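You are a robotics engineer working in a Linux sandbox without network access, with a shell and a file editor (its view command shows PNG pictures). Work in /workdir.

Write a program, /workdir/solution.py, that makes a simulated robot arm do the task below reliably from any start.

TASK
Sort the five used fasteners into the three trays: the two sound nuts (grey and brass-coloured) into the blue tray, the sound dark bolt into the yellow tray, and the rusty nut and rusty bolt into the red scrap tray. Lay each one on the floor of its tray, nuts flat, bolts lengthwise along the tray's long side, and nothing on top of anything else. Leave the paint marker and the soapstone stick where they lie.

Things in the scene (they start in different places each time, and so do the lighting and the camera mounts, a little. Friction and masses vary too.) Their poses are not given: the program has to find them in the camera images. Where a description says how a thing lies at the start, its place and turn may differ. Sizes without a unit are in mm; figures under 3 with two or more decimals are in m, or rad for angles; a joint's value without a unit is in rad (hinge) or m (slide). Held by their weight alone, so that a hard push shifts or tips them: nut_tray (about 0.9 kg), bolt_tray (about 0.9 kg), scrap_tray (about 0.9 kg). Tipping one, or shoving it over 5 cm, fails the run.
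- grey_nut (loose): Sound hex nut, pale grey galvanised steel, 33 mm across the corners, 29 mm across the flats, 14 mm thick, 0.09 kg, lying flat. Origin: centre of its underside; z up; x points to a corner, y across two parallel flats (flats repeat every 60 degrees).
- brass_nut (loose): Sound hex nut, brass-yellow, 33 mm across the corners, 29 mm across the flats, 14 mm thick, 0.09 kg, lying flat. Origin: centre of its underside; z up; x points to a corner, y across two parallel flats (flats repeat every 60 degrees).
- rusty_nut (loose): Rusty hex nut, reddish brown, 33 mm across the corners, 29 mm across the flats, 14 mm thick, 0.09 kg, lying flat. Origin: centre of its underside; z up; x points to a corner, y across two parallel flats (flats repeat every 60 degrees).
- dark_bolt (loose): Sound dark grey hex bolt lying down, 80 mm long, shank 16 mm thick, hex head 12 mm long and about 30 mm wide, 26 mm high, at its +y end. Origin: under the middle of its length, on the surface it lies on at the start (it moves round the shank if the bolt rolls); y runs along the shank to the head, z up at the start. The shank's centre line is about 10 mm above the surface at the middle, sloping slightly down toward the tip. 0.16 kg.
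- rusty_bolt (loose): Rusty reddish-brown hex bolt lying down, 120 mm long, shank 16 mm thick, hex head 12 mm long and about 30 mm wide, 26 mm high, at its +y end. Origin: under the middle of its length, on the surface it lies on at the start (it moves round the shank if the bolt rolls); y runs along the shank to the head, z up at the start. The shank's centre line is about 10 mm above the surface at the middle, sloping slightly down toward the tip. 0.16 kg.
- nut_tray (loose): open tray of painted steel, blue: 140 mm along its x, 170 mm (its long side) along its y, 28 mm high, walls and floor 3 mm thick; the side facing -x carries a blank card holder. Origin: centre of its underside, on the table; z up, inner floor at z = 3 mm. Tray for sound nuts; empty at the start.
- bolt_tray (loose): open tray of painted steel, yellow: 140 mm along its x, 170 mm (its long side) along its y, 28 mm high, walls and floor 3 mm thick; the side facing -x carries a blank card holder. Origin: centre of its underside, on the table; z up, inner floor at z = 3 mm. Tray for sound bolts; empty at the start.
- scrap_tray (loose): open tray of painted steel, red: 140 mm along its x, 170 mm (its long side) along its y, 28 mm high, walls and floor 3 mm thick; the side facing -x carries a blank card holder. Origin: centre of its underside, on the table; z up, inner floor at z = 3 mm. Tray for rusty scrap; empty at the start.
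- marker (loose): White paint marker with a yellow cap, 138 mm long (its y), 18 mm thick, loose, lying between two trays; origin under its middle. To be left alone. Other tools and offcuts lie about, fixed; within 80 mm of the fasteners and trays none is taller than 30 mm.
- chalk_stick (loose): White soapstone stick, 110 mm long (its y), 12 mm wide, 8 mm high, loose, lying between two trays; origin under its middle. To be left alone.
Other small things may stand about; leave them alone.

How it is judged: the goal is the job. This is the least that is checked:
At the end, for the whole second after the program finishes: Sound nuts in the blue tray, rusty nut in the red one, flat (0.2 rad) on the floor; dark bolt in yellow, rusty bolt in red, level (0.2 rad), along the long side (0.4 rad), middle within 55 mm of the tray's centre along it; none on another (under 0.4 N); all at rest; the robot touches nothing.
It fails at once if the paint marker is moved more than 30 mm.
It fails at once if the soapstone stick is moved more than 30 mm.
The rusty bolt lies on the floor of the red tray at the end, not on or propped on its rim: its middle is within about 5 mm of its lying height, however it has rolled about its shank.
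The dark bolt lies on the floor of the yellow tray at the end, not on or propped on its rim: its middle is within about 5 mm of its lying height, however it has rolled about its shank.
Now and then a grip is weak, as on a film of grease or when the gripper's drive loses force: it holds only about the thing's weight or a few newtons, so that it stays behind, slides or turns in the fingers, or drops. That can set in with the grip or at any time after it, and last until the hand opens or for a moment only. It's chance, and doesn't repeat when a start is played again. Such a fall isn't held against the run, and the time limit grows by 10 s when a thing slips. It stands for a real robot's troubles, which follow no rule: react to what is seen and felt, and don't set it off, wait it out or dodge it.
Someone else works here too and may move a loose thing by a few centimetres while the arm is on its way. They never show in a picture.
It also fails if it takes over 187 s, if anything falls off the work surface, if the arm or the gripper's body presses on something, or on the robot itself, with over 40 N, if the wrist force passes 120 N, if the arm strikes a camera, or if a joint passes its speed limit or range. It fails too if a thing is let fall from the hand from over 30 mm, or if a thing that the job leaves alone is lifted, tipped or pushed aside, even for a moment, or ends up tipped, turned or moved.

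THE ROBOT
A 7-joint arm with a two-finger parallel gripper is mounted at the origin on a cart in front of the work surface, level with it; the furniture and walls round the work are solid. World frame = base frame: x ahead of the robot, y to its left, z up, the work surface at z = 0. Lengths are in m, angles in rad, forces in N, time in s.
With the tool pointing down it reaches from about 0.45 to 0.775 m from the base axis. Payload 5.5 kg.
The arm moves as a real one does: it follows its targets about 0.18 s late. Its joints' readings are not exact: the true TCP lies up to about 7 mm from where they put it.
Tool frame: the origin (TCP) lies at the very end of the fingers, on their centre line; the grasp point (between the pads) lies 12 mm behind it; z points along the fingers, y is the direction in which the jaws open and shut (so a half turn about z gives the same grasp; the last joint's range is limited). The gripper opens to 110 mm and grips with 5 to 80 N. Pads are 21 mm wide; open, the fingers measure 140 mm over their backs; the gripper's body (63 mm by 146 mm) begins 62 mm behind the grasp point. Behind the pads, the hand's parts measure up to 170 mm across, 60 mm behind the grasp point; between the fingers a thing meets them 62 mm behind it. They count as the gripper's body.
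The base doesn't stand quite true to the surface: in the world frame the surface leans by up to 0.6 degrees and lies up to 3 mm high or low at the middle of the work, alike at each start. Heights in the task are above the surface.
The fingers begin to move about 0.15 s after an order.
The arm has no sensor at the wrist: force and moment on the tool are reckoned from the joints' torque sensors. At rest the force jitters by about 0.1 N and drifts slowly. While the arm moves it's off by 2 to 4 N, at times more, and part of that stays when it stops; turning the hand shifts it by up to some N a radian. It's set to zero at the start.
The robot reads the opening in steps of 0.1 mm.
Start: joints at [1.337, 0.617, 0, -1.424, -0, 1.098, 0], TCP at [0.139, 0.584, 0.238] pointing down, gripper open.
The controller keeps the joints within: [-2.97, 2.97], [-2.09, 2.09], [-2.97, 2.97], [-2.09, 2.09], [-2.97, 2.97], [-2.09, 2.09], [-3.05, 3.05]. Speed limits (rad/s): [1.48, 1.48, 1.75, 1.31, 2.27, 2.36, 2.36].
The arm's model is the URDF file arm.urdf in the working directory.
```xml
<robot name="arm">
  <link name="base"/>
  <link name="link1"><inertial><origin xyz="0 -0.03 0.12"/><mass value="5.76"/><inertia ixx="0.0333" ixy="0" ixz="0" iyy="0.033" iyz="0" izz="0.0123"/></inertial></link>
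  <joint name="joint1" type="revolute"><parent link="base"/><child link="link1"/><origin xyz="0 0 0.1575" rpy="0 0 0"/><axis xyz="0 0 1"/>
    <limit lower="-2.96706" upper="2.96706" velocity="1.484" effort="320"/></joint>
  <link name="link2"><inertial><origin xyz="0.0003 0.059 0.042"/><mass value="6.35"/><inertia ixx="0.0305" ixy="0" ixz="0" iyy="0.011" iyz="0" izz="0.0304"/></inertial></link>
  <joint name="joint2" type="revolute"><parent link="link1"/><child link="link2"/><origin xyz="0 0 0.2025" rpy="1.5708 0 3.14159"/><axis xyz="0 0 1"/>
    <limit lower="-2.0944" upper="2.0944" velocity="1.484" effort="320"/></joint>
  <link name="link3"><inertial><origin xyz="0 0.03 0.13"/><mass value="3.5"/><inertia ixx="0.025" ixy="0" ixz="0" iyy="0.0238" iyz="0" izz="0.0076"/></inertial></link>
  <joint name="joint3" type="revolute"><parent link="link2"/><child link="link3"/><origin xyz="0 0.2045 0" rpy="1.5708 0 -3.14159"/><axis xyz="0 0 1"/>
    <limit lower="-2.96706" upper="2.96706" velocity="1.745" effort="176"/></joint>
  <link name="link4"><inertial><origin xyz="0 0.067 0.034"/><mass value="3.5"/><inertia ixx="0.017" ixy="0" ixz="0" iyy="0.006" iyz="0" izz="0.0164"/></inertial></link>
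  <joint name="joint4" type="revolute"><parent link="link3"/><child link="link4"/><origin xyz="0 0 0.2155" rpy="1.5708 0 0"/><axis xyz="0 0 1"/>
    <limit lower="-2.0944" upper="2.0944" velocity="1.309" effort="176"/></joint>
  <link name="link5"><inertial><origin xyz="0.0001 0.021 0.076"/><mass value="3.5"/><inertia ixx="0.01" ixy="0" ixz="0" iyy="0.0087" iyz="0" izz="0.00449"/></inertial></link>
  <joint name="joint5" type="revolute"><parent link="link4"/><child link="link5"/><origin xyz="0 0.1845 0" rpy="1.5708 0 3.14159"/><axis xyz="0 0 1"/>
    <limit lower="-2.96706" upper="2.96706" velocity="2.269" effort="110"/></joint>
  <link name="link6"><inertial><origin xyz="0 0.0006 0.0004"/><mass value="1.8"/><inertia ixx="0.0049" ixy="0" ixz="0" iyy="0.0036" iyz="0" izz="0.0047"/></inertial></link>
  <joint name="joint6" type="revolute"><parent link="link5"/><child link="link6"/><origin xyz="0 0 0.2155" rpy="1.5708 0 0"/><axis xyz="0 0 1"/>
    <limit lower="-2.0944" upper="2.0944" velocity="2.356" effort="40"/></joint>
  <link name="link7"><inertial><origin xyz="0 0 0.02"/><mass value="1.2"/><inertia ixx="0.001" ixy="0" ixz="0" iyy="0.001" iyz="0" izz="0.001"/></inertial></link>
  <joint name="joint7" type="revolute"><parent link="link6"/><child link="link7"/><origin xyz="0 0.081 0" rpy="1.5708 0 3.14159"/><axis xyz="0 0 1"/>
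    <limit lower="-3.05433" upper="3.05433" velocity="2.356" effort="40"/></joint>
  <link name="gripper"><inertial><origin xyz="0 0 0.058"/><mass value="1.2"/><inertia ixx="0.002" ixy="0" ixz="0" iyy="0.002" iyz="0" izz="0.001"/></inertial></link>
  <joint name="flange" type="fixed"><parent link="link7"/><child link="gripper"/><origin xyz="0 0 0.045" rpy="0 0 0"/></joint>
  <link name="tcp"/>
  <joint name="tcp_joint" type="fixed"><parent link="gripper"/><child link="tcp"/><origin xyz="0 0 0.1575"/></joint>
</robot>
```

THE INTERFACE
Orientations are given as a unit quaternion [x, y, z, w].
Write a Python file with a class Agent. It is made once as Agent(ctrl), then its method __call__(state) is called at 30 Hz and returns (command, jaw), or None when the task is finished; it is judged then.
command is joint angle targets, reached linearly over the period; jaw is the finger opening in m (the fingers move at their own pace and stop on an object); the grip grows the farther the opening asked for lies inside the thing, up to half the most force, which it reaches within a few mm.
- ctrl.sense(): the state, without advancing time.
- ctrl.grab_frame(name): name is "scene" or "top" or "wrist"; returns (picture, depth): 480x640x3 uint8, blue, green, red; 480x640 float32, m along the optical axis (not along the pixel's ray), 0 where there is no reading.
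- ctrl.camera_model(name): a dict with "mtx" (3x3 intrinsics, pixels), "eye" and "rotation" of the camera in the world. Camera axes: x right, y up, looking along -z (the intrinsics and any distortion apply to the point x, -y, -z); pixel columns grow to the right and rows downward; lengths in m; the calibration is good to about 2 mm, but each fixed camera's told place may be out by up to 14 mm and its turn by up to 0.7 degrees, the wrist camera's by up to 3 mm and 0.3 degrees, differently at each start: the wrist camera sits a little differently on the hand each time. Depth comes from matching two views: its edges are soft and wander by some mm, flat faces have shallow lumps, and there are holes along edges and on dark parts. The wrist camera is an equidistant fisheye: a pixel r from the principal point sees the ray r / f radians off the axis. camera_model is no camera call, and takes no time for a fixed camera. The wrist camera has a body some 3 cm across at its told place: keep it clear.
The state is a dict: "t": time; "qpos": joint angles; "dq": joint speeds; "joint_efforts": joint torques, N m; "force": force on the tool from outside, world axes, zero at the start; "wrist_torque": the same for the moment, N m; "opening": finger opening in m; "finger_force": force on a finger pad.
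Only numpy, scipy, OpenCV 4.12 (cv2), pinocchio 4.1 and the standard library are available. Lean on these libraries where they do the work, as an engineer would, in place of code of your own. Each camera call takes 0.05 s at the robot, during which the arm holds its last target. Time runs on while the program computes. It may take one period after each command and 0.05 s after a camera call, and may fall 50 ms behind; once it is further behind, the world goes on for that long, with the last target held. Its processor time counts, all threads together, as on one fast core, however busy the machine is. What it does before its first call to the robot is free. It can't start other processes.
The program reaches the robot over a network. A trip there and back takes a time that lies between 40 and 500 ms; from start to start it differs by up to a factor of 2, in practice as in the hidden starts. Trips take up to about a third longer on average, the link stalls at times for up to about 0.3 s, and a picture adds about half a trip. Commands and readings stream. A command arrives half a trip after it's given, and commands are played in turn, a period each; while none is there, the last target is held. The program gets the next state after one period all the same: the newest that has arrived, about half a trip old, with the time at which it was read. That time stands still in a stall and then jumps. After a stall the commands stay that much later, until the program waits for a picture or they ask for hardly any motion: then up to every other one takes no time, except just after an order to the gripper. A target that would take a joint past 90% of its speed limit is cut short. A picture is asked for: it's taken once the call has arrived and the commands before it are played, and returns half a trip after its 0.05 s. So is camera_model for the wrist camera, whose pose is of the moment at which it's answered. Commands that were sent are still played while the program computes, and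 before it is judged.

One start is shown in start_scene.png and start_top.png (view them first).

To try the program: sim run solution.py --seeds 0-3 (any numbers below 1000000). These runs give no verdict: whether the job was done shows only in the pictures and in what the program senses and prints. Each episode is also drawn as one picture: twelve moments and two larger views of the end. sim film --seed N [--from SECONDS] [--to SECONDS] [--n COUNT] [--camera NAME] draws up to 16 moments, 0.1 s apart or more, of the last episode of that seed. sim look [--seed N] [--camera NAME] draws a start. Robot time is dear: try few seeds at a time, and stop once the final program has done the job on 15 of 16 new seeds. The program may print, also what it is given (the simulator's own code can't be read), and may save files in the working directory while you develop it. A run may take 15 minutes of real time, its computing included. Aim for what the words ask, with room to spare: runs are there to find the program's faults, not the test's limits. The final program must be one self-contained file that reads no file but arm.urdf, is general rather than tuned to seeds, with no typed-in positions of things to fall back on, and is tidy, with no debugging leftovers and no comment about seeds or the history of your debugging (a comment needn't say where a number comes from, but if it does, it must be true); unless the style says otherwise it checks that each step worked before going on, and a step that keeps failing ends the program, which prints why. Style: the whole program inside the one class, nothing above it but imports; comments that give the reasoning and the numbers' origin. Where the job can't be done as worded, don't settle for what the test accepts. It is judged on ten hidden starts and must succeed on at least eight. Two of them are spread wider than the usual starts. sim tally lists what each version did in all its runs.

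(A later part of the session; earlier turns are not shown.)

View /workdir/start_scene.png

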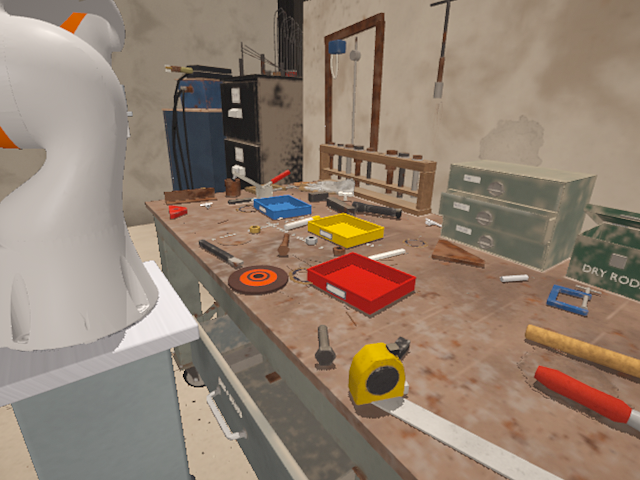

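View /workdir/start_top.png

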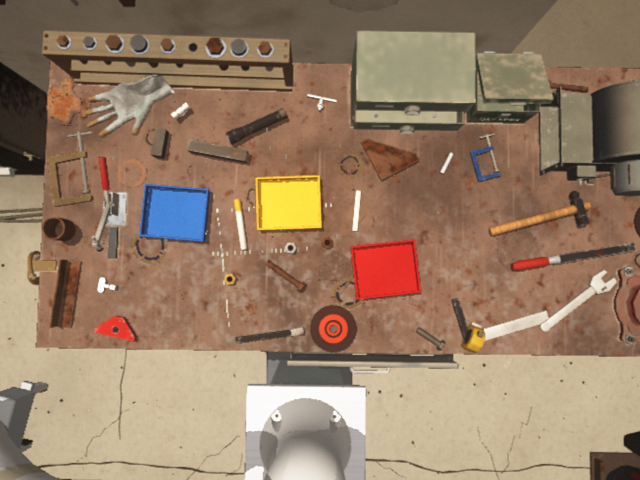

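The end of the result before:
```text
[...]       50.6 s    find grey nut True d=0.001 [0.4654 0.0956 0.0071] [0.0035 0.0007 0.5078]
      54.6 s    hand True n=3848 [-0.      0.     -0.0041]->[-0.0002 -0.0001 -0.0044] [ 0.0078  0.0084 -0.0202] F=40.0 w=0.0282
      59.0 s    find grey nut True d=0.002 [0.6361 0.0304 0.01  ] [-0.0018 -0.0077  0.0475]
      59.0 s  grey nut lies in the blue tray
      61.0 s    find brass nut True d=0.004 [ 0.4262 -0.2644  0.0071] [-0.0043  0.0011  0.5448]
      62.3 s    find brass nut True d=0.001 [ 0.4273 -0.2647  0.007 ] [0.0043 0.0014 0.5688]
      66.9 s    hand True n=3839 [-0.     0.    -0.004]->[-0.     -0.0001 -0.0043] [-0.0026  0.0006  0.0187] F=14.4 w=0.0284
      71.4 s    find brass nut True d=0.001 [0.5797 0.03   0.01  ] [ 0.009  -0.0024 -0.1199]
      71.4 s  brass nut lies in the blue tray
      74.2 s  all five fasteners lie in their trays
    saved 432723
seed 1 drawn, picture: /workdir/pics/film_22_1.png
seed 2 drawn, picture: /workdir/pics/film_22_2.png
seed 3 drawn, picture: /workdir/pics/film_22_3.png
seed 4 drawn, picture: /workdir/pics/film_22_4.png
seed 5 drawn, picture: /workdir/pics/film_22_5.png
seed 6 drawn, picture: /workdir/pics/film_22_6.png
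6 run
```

```bash
cd /workdir; python3 - <<'E'
s=open('dev/rec.py').read()
s=s.replace("        if r is None:\n","        if st['t']>float(open('dev/tmax').read()): r=None\n        if r is None:\n            s.fr=s.fr[:55]\n")
s=s.replace("    def __call__","""    def track_tray(s,v,paint,t):
        r=super().track_tray(v,paint,t)
        if np.abs(r-t).max()>0.008 and hasattr(v,'eye'): s.say(f"  tray {t} -> {r}")
        return r
    def __call__""")
open('dev/rec.py','w').write(s)
E
echo 37 > dev/tmax; sim run dev/rec.py --seeds 1,4 | cut -c1-170
cat > dev/show.py <<'E'
import sys,pickle,numpy as np,cv2
fr,log=pickle.load(open(f'data/r_{sys.argv[1]}.pkl','rb'))
F=[f for f in fr if f[:2]==('frame','wrist')]
idx=[int(x) for x in sys.argv[3:]]
print([(i,round(f[3]['t'],1)) for i,f in enumerate(F)])
o=[F[i][2][0] for i in idx]
while len(o)%2: o.append(o[0]*0)
cv2.imwrite(sys.argv[2],np.vstack([np.hstack(o[i:i+2]) for i in range(0,len(o),2)]))
E
python3 dev/show.py 447783 m.png 1 3 4 7 8;python3 dev/show.py 451628 m2.png 7 8
```

View /workdir/m.png

View /workdir/m2.png

```text
seed 1: ran (38.55 s, 2.72 s of it while the program computed)
  peaks (forces smoothed over 0.04 s; joint_speed as a share of its limit): {'wrist_N': 30.12, 'joint_speed': 0.6}
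  printed:
       7.3 s    tray [ 0.6008 -0.3245 -0.1251] -> [ 0.6043 -0.3252 -0.1964]
       7.3 s    find rusty bolt True d=0.022 [ 0.4672 -0.0968  0.0106] [ 0.0435 -0.0489  2.8466]
       8.7 s    tray [0.7007 0.0494 0.1542] -> [0.7033 0.0498 0.1362]
       8.7 s    tray [ 0.6043 -0.3252 -0.1964] -> [ 0.6205 -0.3324 -1.7062]
       8.7 s    find rusty bolt True d=0.001 [ 0.4679 -0.0967  0.0106] [ 0.0217 -0.0472  2.8482]
      14.2 s    tray [ 0.6205 -0.3324 -1.7062] -> [ 0.589  -0.3562 -1.7014]
      14.2 s    hand True n=8708 [-0.008   0.     -0.0076]->[-0.0078 -0.0001 -0.0077] [-0.0001  0.0036 -0.0027] F=40.0 w=0.0152
      19.7 s    tray [ 0.589  -0.3562 -1.7014] -> [ 0.5916 -0.3318 -1.6894]
      19.7 s    find rusty bolt True d=0.004 [ 0.5877 -0.3797  0.0262] [-0.0134 -0.2696  3.0139]
      19.7 s  rusty bolt: no room for the fingers
      22.7 s    tray [0.7033 0.0498 0.1362] -> [0.7066 0.0239 0.1338]
      22.7 s    tray [ 0.5916 -0.3318 -1.6894] -> [ 0.5918 -0.3288 -1.6406]
      22.7 s    find dark bolt True d=0.019 [ 0.3978 -0.2007  0.0107] [ 0.0081 -0.0741  1.7445]
      24.1 s    tray [ 0.5918 -0.3288 -1.6406] -> [ 0.6207 -0.3328 -1.6921]
      24.1 s    find dark bolt True d=0.001 [ 0.3984 -0.2011  0.0107] [-0.0052 -0.0765  1.742 ]
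      31.1 s    tray [ 0.5743  0.3596 -0.0602] -> [ 0.5842  0.3371 -0.0781]
      31.1 s    hand True n=6770 [-0.008   0.     -0.0074]->[-0.0078 -0.0001 -0.0051] [ 0.0105 -0.0031  0.0001] F=40.0 w=0.0152
      36.0 s    find dark bolt False d=0.000 
      36.0 s  dark bolt: not found
    saved 447783
seed 4: ran (38.46 s, 2.81 s of it while the program computed)
  peaks (forces smoothed over 0.04 s; joint_speed as a share of its limit): {'wrist_N': 5.29, 'joint_speed': 0.62}
  printed:
       7.6 s    find rusty bolt True d=0.013 [ 0.3385 -0.2543  0.0106] [ 0.0352 -0.047  -1.0003]
       8.9 s    find rusty bolt True d=0.002 [ 0.338  -0.2528  0.0105] [ 0.0143 -0.0454 -0.9998]
      15.4 s    tray [0.5489 0.2542 0.0288] -> [0.5552 0.2419 0.0311]
      15.4 s    hand True n=7904 [ 0.008   0.     -0.0075]->[ 0.0084  0.0001 -0.0076] [0.0167 0.0002 0.0038] F=40.0 w=0.0152
      20.6 s    find rusty bolt True d=0.002 [0.5802 0.2444 0.0136] [ 0.0068 -0.0486  1.5966]
      20.6 s  rusty bolt lies in the red tray
      22.6 s    tray [0.6933 0.0339 0.1153] -> [0.6993 0.0248 0.1465]
      22.6 s    find dark bolt True d=0.013 [0.4214 0.0993 0.0108] [ 0.007  -0.073  -1.5997]
      23.8 s    tray [0.6993 0.0248 0.1465] -> [0.6989 0.0248 0.1268]
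      23.8 s    find dark bolt True d=0.000 [0.4216 0.0998 0.0108] [-0.008  -0.0745 -1.6005]
      29.3 s    hand True n=6418 [-0.008   0.     -0.0074]->[-0.008   0.0001 -0.0075] [-0.1541  0.0081  0.0138] F=40.0 w=0.0152
      33.9 s    find dark bolt False d=0.000 
      33.9 s  dark bolt: not found
    saved 451628
seed 1 drawn, picture: /workdir/pics/film_24_1.png
seed 4 drawn, picture: /workdir/pics/film_24_4.png
2 run
[(0, 1.4), (1, 7.3), (2, 8.7), (3, 14.2), (4, 19.7), (5, 22.7), (6, 24.1), (7, 31.1), (8, 36.0)]
[(0, 1.1), (1, 7.6), (2, 8.9), (3, 15.4), (4, 20.6), (5, 22.6), (6, 23.8), (7, 29.3), (8, 33.9)]
```

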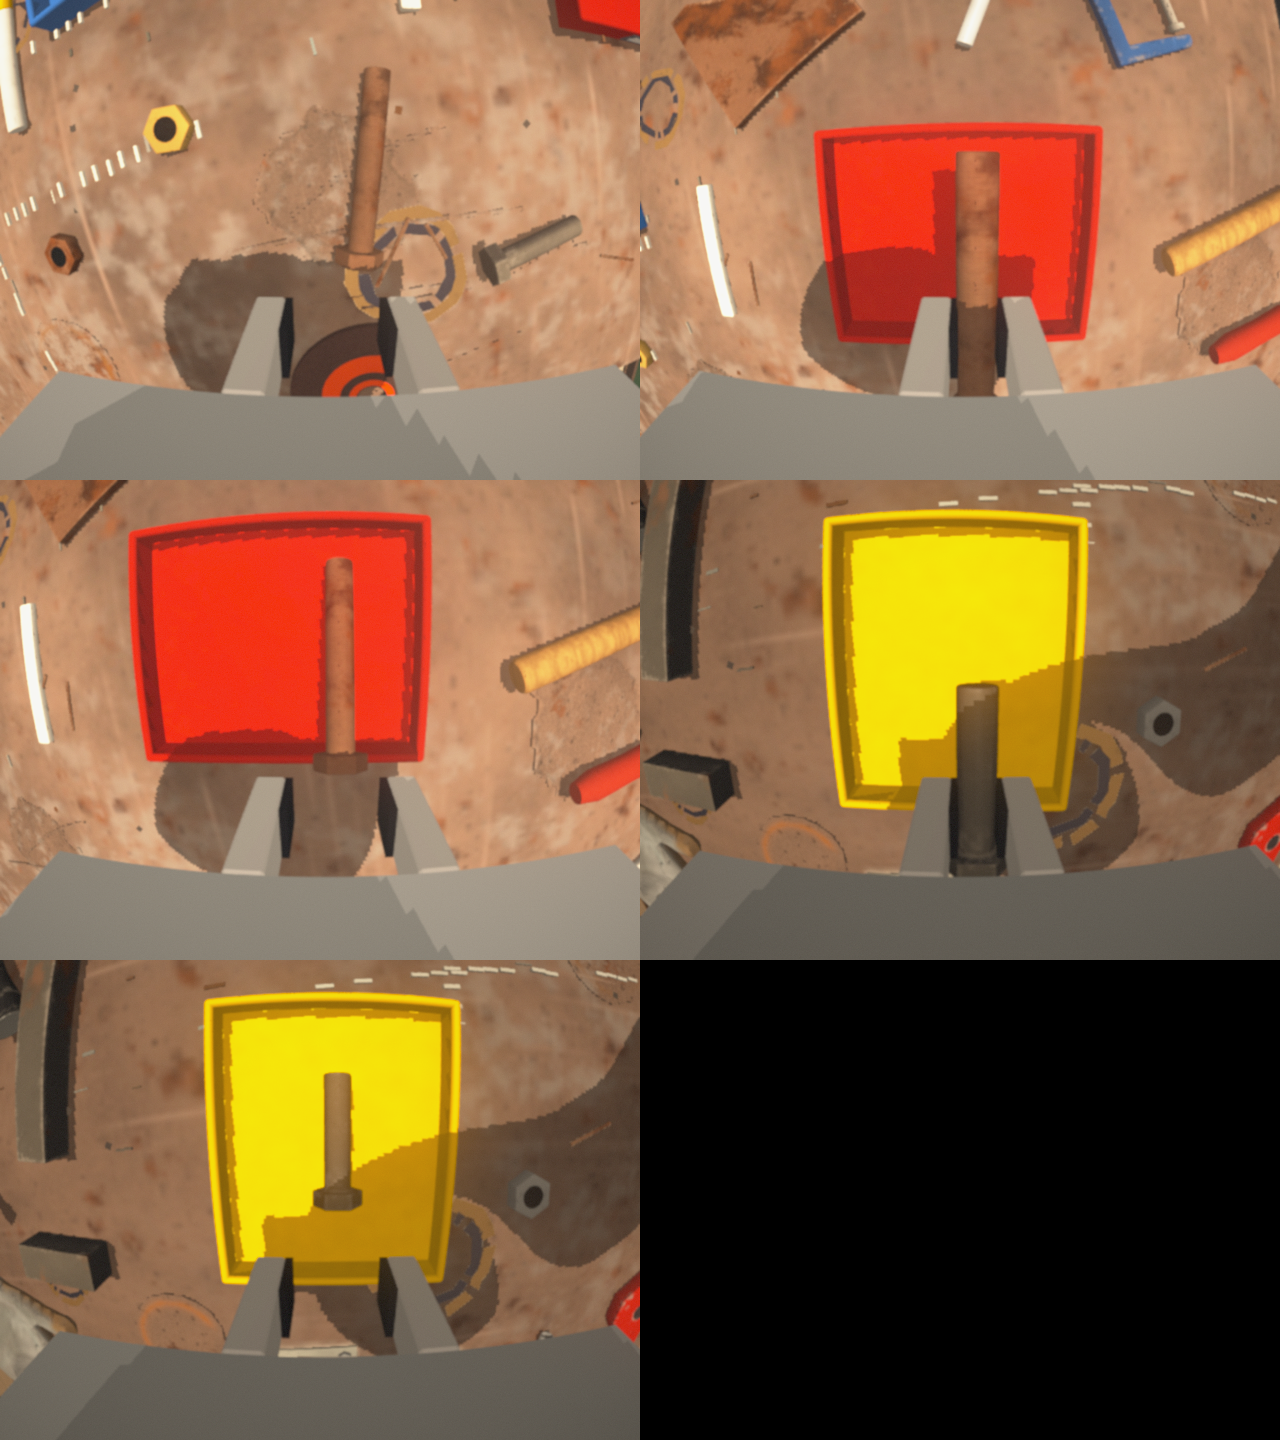

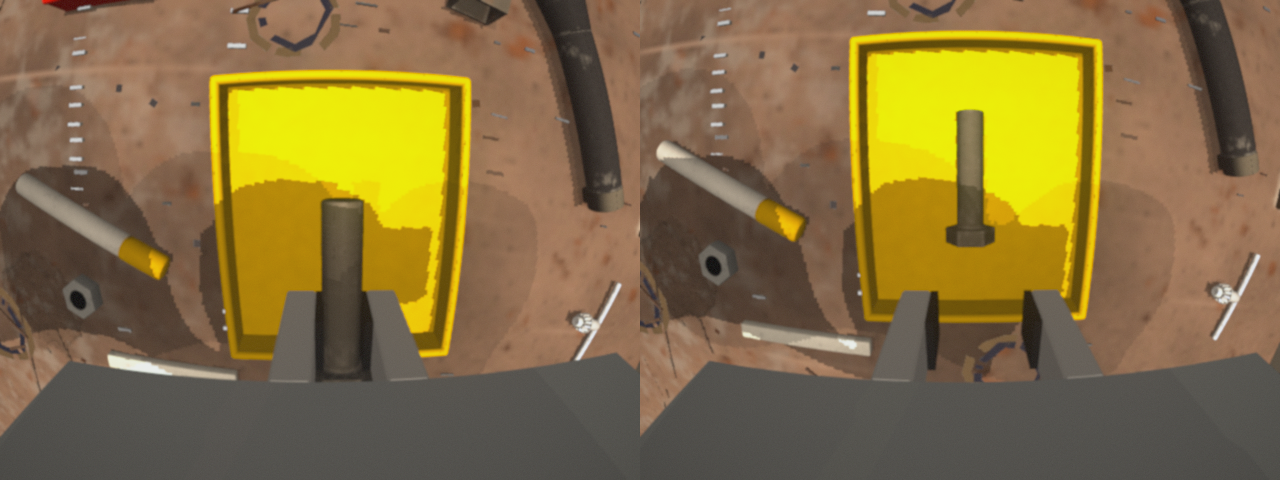

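```bash
cd /workdir; PYTHONPATH=dev python3 - <<'E'
from ed import Ed
rep=Ed()
rep("if len(walls) < 100 or len(floor) < 500:","if len(walls) < 100 or len(floor) < 200:")
rep("""        def misfit(pose):
            # The weak pull to the last place settles directions that a part view leaves open.
            return np.r_[self.wall_distance(pose, walls),
                         np.maximum(self.wall_distance(pose, floor), 0.0),
                         (pose - tray) * [0.1, 0.1, 0.01]]

        rough = least_squares(misfit, tray, loss="soft_l1", f_scale=0.003, x_scale=[1, 1, 10])
        return least_squares(misfit, rough.x, loss="cauchy", f_scale=0.003, x_scale=[1, 1, 10]).x
""","""        def misfit(step):
            # The weak pull to the last place settles directions that a part view leaves open.
            return np.r_[self.wall_distance(tray + step, walls),
                         np.maximum(self.wall_distance(tray + step, floor), 0.0),
                         step * [0.1, 0.1, 0.03]]

        # One corner alone fits as well a quarter turn round, hence the bound on the turn. The
        # starts cover the top camera's error and a move by someone else.
        limit = np.array([0.1, 0.1, 0.5])
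        fits = [least_squares(misfit, [x, y, 0.0], bounds=(-limit, limit), x_scale=limit,
                              loss="cauchy", f_scale=0.004, max_nfev=30)
                for x, y in [(0.0, 0.0), *product((-0.03, 0.03), repeat=2)]]
        return tray + min(fits, key=lambda fit: fit.cost).x
""")
rep("""                           if part.length else None) for pose, _ in found[:3]]""","""                           if part.length else None) for pose, _, _ in found[:3]]""")
rep('''        """Things that stand above the level with the fastener's outline and colour, best first,
        each as a rough pose and the points on it."""''','''        """Things that stand above the level with the fastener's outline, likeliest first, each as
        a rough pose, the points on it and its finish."""''')
rep("""            if metal.sum() > 8 and self.finish(colours[near[metal]], view.grey_below) == part.finish:
                found.append((pose, points[near[distance < 0.004]]))
        return found
""","""            if metal.sum() < 8:
                continue
            finish = self.finish(colours[near[metal]], view.grey_below)
            # In a tray the metal takes on the paint's colour, so there a wrong finish says little.
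            doubt = 0.0 if finish == part.finish else 0.05 if self.in_a_tray(centre) else 0.25
            found.append((score[i, j] - doubt, (pose, points[near[distance < 0.004]], finish)))
        return [thing for _, thing in sorted(found, key=lambda entry: -entry[0])]

    def owner(self, part, spot, place, finish):
        \"\"\"Which fastener of the part's kind a thing is, the part being expected at the spot. A wrong
        finish weighs as much as lying 50 mm from where the fastener was last known to be.\"\"\"
        def cost(other):
            if other is part:
                known = spot
            elif other.pose is not None:
                known = other.pose.translation[:2]
            else:
                known = other.spots[0][0] if other.spots else None
            apart = 0.1 if known is None else np.linalg.norm(place[:2] - known)
            return apart + 0.05 * (finish != other.finish)

        return min((other for other in self.parts if bool(other.length) == bool(part.length)), key=cost)
""")
rep("""            for rough, points in self.candidates(part, view, grid, level)[:3]:
""","""            found = [(rough, points) for rough, points, finish in self.candidates(part, view, grid, level)
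                     if self.owner(part, spot, rough.translation, finish) is part]
            for rough, points in found[:3]:
""")
rep("""        in_tray = any(self.wall_distance(tray, centre[None])[0] < 0 for tray in self.trays.values())
        floor = self.TRAY_FLOOR if in_tray else 0.0
""","""        floor = self.TRAY_FLOOR if self.in_a_tray(centre) else 0.0
""")
rep("""    @staticmethod
    def box_distance""","""    def in_a_tray(self, place):
        return any(self.wall_distance(tray, place[None])[0] < 0 for tray in self.trays.values())

    @staticmethod
    def box_distance""")
rep("""        x, _, z = self.apply(rough.inverse(), points).T
        if part.length:
""","""        if part.length:
            x, _, z = self.apply(rough.inverse(), points).T
""")
rep("""        top = np.percentile(z, 90)
        yield rough * pin.SE3(np.eye(3), np.array([0.0, 0.0, top - self.NUT_THICK / 2]))
""","""        top = np.percentile(points[:, 2], 90)
        # A hexagon's corners show as the phase of its face's sixth moment.
        face = points[points[:, 2] > top - 0.002, :2] @ [1, 1j]
        centre = (face.mean() + rough.translation[:2] @ [1, 1j]) / 2
        yaw = np.angle(np.sum((face - centre) ** 6)) / 6
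        yield pin.SE3(pin.rpy.rpyToMatrix(0.0, 0.0, yaw),
                      np.array([centre.real, centre.imag, top - self.NUT_THICK / 2]))
""")
rep("steel up to 65, the rest from 114","steel up to 65, the rest from 114 (on the bench)")
E
cat > dev/replay.py <<'E'
import sys,pickle,time,numpy as np,cv2,pinocchio as pin
sys.path.insert(0,'.')
from solution import Agent
np.set_printoptions(precision=4,suppress=True,linewidth=200)
class C:
    def sense(s): return s.st
    def grab_frame(s,n): return s.f[n]
    def camera_model(s,n): return s.m[n]
class A(Agent):
    def set_jaw(s,o): return iter(())
    def finish(s,c,g):
        r=Agent.finish(c,g); s.cols.append((r,cv2.cvtColor(np.median(c,0).astype(np.uint8)[None,None],cv2.COLOR_BGR2HSV)[0,0].tolist())); return r
def run(g):
    try:
        while 1: next(g)
    except StopIteration as e: return e.value
def load(k):
    fr,log=pickle.load(open(f'data/r_{k}.pkl','rb'))
    c=C();c.m={f[1]:f[2] for f in fr[::-1] if f[0]=='model'};F=[f for f in fr if f[0]=='frame'];c.f={f[1]:f[2] for f in F[:3]};c.st=F[0][3]
    a=A(c);a.cols=[];run(a.calibrate());run(a.survey());return a,c,F
def view(a,c,f):
    c.f['wrist']=f[2];c.st=f[3];a.q=f[3]['qpos'];a.held=next((p for p in a.parts if p.name==f[4]),None);return run(a.look())
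if __name__=='__main__':
  for k in sys.argv[1:]:
    a,c,F=load(k);print(k,a.trays)
    last=None
    for f in F[3:]:
        if f[1]!='wrist': continue
        t=time.time();v=view(a,c,f);tl=time.time()-t;T=a.forward(a.q);spot=T.translation[:2]-T.rotation[:2,0]*(0.045 if T.translation[2]>.06 else 0)
        if f[4]: last=a.held;last.pose=None;last.spots=[(spot,None)];print(f"{f[3]['t']:.1f} {tl:.2f} held",a.trays[last.tray]);continue
        p=last or min(a.parts,key=lambda p:np.linalg.norm((p.pose.translation[:2] if p.pose else p.spots[0][0])-spot));last=None
        a.cols=[];t=time.time();ok=a.find(p,v,spot)
        print(f"{f[3]['t']:.1f} {tl:.2f} {time.time()-t:.2f}",p.name,ok,*((p.pose.translation,pin.rpy.matrixToRpy(p.pose.rotation)) if ok else ()),a.cols[:2])
E
python3 dev/replay.py 447783 451628 440990 428494 432723
```

```text
447783 {'blue': array([0.7008, 0.0492, 0.1584]), 'yellow': array([ 0.5739,  0.3589, -0.0593]), 'red': array([ 0.6007, -0.3244, -0.12  ])}
7.3 0.09 0.18 rusty bolt True [ 0.4672 -0.0968  0.0106] [ 0.0435 -0.0489  2.8466] [('rust', [11, 142, 165]), ('steel', [16, 87, 164])]
8.7 0.10 0.16 rusty bolt True [ 0.4679 -0.0967  0.0106] [ 0.0217 -0.0472  2.8482] [('rust', [11, 143, 137]), ('steel', [16, 85, 156])]
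14.2 0.08 held [ 0.6061 -0.3459 -0.1246]
19.7 0.07 0.17 rusty bolt True [ 0.5877 -0.3797  0.0263] [-0.0132 -0.2706  3.0162] [('rust', [10, 160, 180])]
22.7 0.09 0.15 dark bolt True [ 0.3978 -0.2007  0.0107] [ 0.0081 -0.0741  1.7445] [('steel', [16, 88, 163])]
24.1 0.07 0.15 dark bolt True [ 0.3983 -0.2011  0.0107] [-0.0052 -0.0765  1.742 ] [('steel', [15, 82, 122])]
31.1 0.08 held [ 0.5842  0.3371 -0.078 ]
36.0 0.07 0.15 dark bolt True [0.5817 0.3371 0.0138] [ 0.0063 -0.0726  1.4943] [('brass', [17, 141, 147])]
451628 {'blue': array([ 0.604 , -0.325 , -0.1238]), 'yellow': array([0.6933, 0.0335, 0.1175]), 'red': array([0.5485, 0.2534, 0.0304])}
7.6 0.04 0.15 rusty bolt True [ 0.3383 -0.2539  0.0106] [ 0.0352 -0.047  -1.0004] [('rust', [12, 128, 102])]
8.9 0.06 0.16 rusty bolt True [ 0.338  -0.2528  0.0105] [ 0.0075 -0.0455 -0.9997] [('rust', [11, 128, 100]), ('steel', [14, 54, 90])]
15.4 0.07 held [0.5552 0.2419 0.0313]
20.6 0.10 0.16 rusty bolt True [0.5802 0.2444 0.0136] [ 0.0068 -0.0486  1.5966] [('rust', [9, 157, 164]), ('rust', [8, 156, 134])]
22.6 0.09 0.15 dark bolt True [0.4214 0.0993 0.0108] [ 0.0071 -0.073  -1.5997] [('steel', [16, 67, 111]), ('steel', [15, 44, 70])]
23.8 0.09 0.15 dark bolt True [0.4216 0.0998 0.0108] [-0.008  -0.0745 -1.6005] [('steel', [17, 64, 99]), ('steel', [14, 41, 93])]
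29.3 0.08 held [0.7015 0.0235 0.1302]
33.9 0.06 0.15 dark bolt True [0.6978 0.0233 0.0136] [-0.0124 -0.0768 -1.4382] [('brass', [23, 99, 103]), ('steel', [14, 52, 64])]
440990 {'blue': array([ 0.5497, -0.3585,  0.0757]), 'yellow': array([0.505 , 0.3106, 0.0474]), 'red': array([0.6576, 0.045 , 0.1102])}
7.0 0.09 0.17 rusty bolt True [0.4835 0.0432 0.0107] [ 0.0111 -0.0481  0.554 ] [('rust', [12, 140, 133])]
8.3 0.10 0.18 rusty bolt True [0.4822 0.0428 0.0106] [-0.01   -0.0462  0.5526] [('rust', [12, 140, 113]), ('steel', [23, 22, 244])]
13.2 0.08 held [0.6455 0.0361 0.0972]
18.6 0.07 0.18 rusty bolt True [0.6729 0.04   0.0136] [-0.0134 -0.0463  1.6668] [('rust', [12, 138, 140]), ('rust', [11, 139, 136])]
21.3 0.08 0.15 dark bolt True [ 0.3584 -0.2772  0.0108] [ 0.0098 -0.0774 -2.7303] [('steel', [17, 71, 141]), ('steel', [17, 35, 51])]
22.6 0.07 0.15 dark bolt True [ 0.3588 -0.2769  0.0108] [ 0.     -0.0745 -2.7269] [('steel', [16, 67, 115]), ('steel', [15, 31, 49])]
29.0 0.07 held [0.4932 0.3005 0.0473]
33.9 0.06 0.15 dark bolt True [0.492  0.3007 0.0139] [-0.0045 -0.0744 -1.5253] [('steel', [17, 70, 105]), ('steel', [18, 41, 236])]
35.3 0.09 0.06 rusty nut True [0.4277 0.1042 0.0072] [-0.0046 -0.0014 -0.4946] [('rust', [11, 156, 147]), ('steel', [24, 17, 246])]
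36.6 0.09 0.06 rusty nut True [0.4284 0.1046 0.0072] [ 0.0013 -0.0022  0.4996] [('rust', [11, 159, 136]), ('steel', [22, 24, 242])]
40.9 0.09 held [0.645  0.0356 0.1042]
45.4 0.08 0.06 rusty nut True [0.613  0.0299 0.01  ] [ 0.0055 -0.0034  0.1378] [('rust', [11, 160, 158]), ('rust', [11, 158, 160])]
46.6 0.11 0.05 grey nut True [ 0.5452 -0.1264  0.007 ] [-0.0048 -0.01    0.2371] [('steel', [20, 28, 228]), ('rust', [11, 159, 151])]
47.9 0.09 0.05 grey nut True [ 0.5469 -0.1247  0.007 ] [-0.0003  0.0054  0.2109] [('steel', [18, 36, 129]), ('rust', [11, 162, 142])]
52.1 0.07 held [ 0.5362 -0.3669  0.0681]
56.6 0.08 0.05 grey nut True [ 0.5628 -0.3646  0.0099] [-0.005  -0.0061  0.163 ] [('steel', [22, 20, 239]), ('brass', [19, 154, 241])]
60.5 0.07 0.05 brass nut True [0.3058 0.3664 0.0074] [-0.0029 -0.001   0.371 ] [('brass', [19, 170, 215]), ('rust', [3, 215, 215])]
61.7 0.07 0.05 brass nut True [0.3055 0.3674 0.0074] [0.0016 0.0021 0.3511] [('brass', [19, 170, 215]), ('rust', [2, 213, 219])]
62.9 0.06 0.05 brass nut True [0.3057 0.3675 0.0074] [ 0.0044 -0.0004  0.3443] [('brass', [19, 170, 213]), ('rust', [3, 219, 217])]
70.3 0.08 held [ 0.5359 -0.3666  0.0667]
74.8 0.07 0.06 brass nut True [ 0.5065 -0.3679  0.0099] [ 0.0019 -0.0011  0.022 ] [('brass', [23, 157, 244]), ('brass', [23, 158, 244])]
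428494 {'blue': array([ 0.5384,  0.2951, -0.1486]), 'yellow': array([ 0.6972, -0.0186,  0.1068]), 'red': array([ 0.4846, -0.2471, -0.1548])}
6.0 0.10 0.22 rusty bolt True [0.3973 0.1866 0.0109] [ 0.0469 -0.048   2.5273] [('rust', [12, 133, 119]), ('steel', [16, 44, 76])]
7.3 0.09 0.21 rusty bolt True [0.3974 0.1872 0.0109] [ 0.0148 -0.0488  2.5231] [('rust', [12, 132, 120]), ('steel', [15, 52, 108])]
13.0 0.09 held [ 0.4831 -0.2504 -0.1541]
18.1 0.08 0.23 rusty bolt True [ 0.5033 -0.2541  0.0136] [-0.0129 -0.047   1.4172] [('rust', [11, 149, 154]), ('rust', [12, 148, 172])]
20.1 0.07 0.21 dark bolt True [0.5331 0.1079 0.0107] [ 0.0074 -0.0749  2.4972] [('steel', [16, 73, 109]), ('rust', [12, 145, 127])]
21.4 0.14 0.16 dark bolt True [0.5331 0.1081 0.0108] [-0.0148 -0.0756  2.4974] [('steel', [17, 73, 112]), ('steel', [0, 0, 247])]
25.8 0.09 held [ 0.695  -0.0231  0.1079]
30.5 0.09 0.15 dark bolt True [ 0.6982 -0.0234  0.0138] [ 0.006  -0.0749  1.6767] [('steel', [17, 74, 79]), ('steel', [18, 59, 174])]
32.5 0.07 0.07 rusty nut True [ 0.5383 -0.0351  0.0071] [0.0034 0.0066 0.11  ] [('rust', [11, 169, 124]), ('steel', [18, 49, 120])]
33.7 0.14 0.07 rusty nut True [ 0.5366 -0.0335  0.007 ] [-0.0039  0.0034  0.0618] [('rust', [11, 152, 72]), ('steel', [14, 68, 64])]
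34.9 0.14 0.07 rusty nut True [ 0.5365 -0.033   0.007 ] [0.0002 0.0033 0.084 ] [('rust', [11, 154, 71]), ('steel', [17, 67, 61])]
39.0 0.09 0.05 rusty nut True [ 0.5346 -0.0332  0.0071] [-0.0102  0.0049  0.1142] [('rust', [11, 142, 77]), ('steel', [20, 57, 219])]
40.1 0.09 0.05 rusty nut True [ 0.5363 -0.0335  0.007 ] [-0.0079  0.0006  0.0733] [('rust', [11, 151, 71]), ('steel', [17, 64, 64])]
44.4 0.10 held [ 0.4828 -0.2499 -0.1665]
48.6 0.09 0.06 rusty nut True [ 0.452  -0.2447  0.01  ] [-0.0044  0.0011 -0.4222] [('rust', [11, 153, 132]), ('brass', [29, 140, 247])]
50.3 0.09 0.05 grey nut True [0.4295 0.0703 0.0072] [ 0.0066 -0.0055 -0.2131] [('steel', [19, 48, 198]), ('steel', [21, 50, 242])]
51.5 0.09 0.06 grey nut True [0.4296 0.071  0.0072] [ 0.0037  0.0026 -0.2488] [('steel', [19, 46, 182])]
55.8 0.07 held [ 0.5363  0.2888 -0.1441]
60.1 0.10 0.05 grey nut True [0.5632 0.2856 0.0101] [-0.0064 -0.0062 -0.168 ] [('steel', [19, 48, 202])]
63.1 0.07 0.05 brass nut True [ 0.4447 -0.4007  0.0071] [0.0066 0.0038 0.3491] [('brass', [25, 157, 247]), ('steel', [16, 59, 112])]
64.3 0.07 0.06 brass nut True [ 0.4443 -0.3993  0.007 ] [0.0028 0.0009 0.4284] [('brass', [18, 167, 169]), ('brass', [18, 167, 170])]
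68.3 0.09 0.06 brass nut True [ 0.4418 -0.3998  0.007 ] [ 0.0045 -0.0055  0.4697] [('brass', [25, 161, 246]), ('brass', [25, 161, 246])]
69.5 0.04 0.06 brass nut True [ 0.4441 -0.3994  0.007 ] [-0.0004  0.0124  0.4316] [('brass', [18, 167, 168]), ('steel', [15, 54, 95])]
75.9 0.07 held [ 0.5361  0.2881 -0.1412]
80.3 0.07 0.05 brass nut True [0.5083 0.2897 0.0102] [-0.0054 -0.0029 -0.1114] [('brass', [19, 169, 219]), ('brass', [19, 170, 221])]
432723 {'blue': array([ 0.6084,  0.0304, -0.0061]), 'yellow': array([0.6388, 0.3077, 0.1224]), 'red': array([ 0.5636, -0.2754, -0.0482])}
6.1 0.09 0.21 rusty bolt True [0.3968 0.2718 0.0109] [-0.0179 -0.0453 -1.0597] [('rust', [12, 131, 105]), ('steel', [16, 40, 70])]
7.4 0.12 0.21 rusty bolt True [0.3968 0.2724 0.0109] [ 0.0231 -0.0456 -1.0577] [('rust', [12, 131, 105]), ('steel', [15, 34, 74])]
14.2 0.10 held [ 0.5597 -0.2745 -0.0637]
19.5 0.08 0.20 rusty bolt True [ 0.5863 -0.2766  0.0136] [ 0.0056 -0.046  -1.6361] [('rust', [11, 138, 131]), ('rust', [12, 134, 122])]
21.9 0.13 0.16 dark bolt True [ 0.4817 -0.1188  0.0106] [-0.0108 -0.0722  0.247 ] [('steel', [17, 64, 131]), ('rust', [12, 139, 136])]
23.2 0.11 0.15 dark bolt True [ 0.4814 -0.1191  0.0106] [-0.0047 -0.0745  0.2513] [('steel', [18, 60, 97]), ('rust', [12, 138, 133])]
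28.8 0.10 held [0.6415 0.3046 0.1034]
33.6 0.07 0.16 dark bolt True [0.6445 0.3064 0.0138] [-0.0098 -0.0749  1.6703] [('steel', [17, 66, 101]), ('steel', [18, 67, 121])]
36.8 0.09 0.05 rusty nut True [ 0.4454 -0.0452  0.0071] [ 0.0016  0.0012 -0.1386] [('rust', [11, 156, 157]), ('rust', [11, 159, 159])]
38.0 0.07 0.06 rusty nut True [ 0.4469 -0.0445  0.0071] [-0.0004  0.0057 -0.1772] [('rust', [11, 146, 115]), ('steel', [21, 14, 239])]
42.7 0.13 held [ 0.5588 -0.2739 -0.0655]
47.4 0.11 0.06 rusty nut True [ 0.5255 -0.2704  0.0099] [ 0.0001 -0.0035 -0.0664] [('rust', [11, 158, 142]), ('rust', [11, 159, 144])]
49.4 0.12 0.06 grey nut True [0.4644 0.0946 0.0072] [ 0.0056 -0.0019 -0.4433] [('steel', [23, 24, 220])]
50.6 0.06 0.05 grey nut True [0.4655 0.0955 0.0071] [ 0.0001  0.0046 -0.5327] [('steel', [21, 28, 147])]
54.6 0.11 held [ 0.6098  0.03   -0.0113]
59.0 0.11 0.06 grey nut True [0.637  0.0313 0.01  ] [-0.0062 -0.0063  0.0949] [('steel', [22, 26, 217]), ('brass', [24, 244, 234])]
61.0 0.09 0.06 brass nut True [ 0.4262 -0.2644  0.0071] [-0.0029 -0.0024 -0.4671] [('brass', [20, 165, 226]), ('rust', [11, 162, 142])]
62.3 0.07 0.06 brass nut True [ 0.4273 -0.2647  0.007 ] [ 0.0009  0.0039 -0.4821] [('brass', [19, 161, 158]), ('rust', [11, 162, 145])]
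66.9 0.13 held [ 0.6089  0.0304 -0.0087]
71.4 0.11 0.06 brass nut True [0.5797 0.03   0.01  ] [ 0.009  -0.0024 -0.1201] [('brass', [21, 162, 231]), ('brass', [21, 162, 234])]
```

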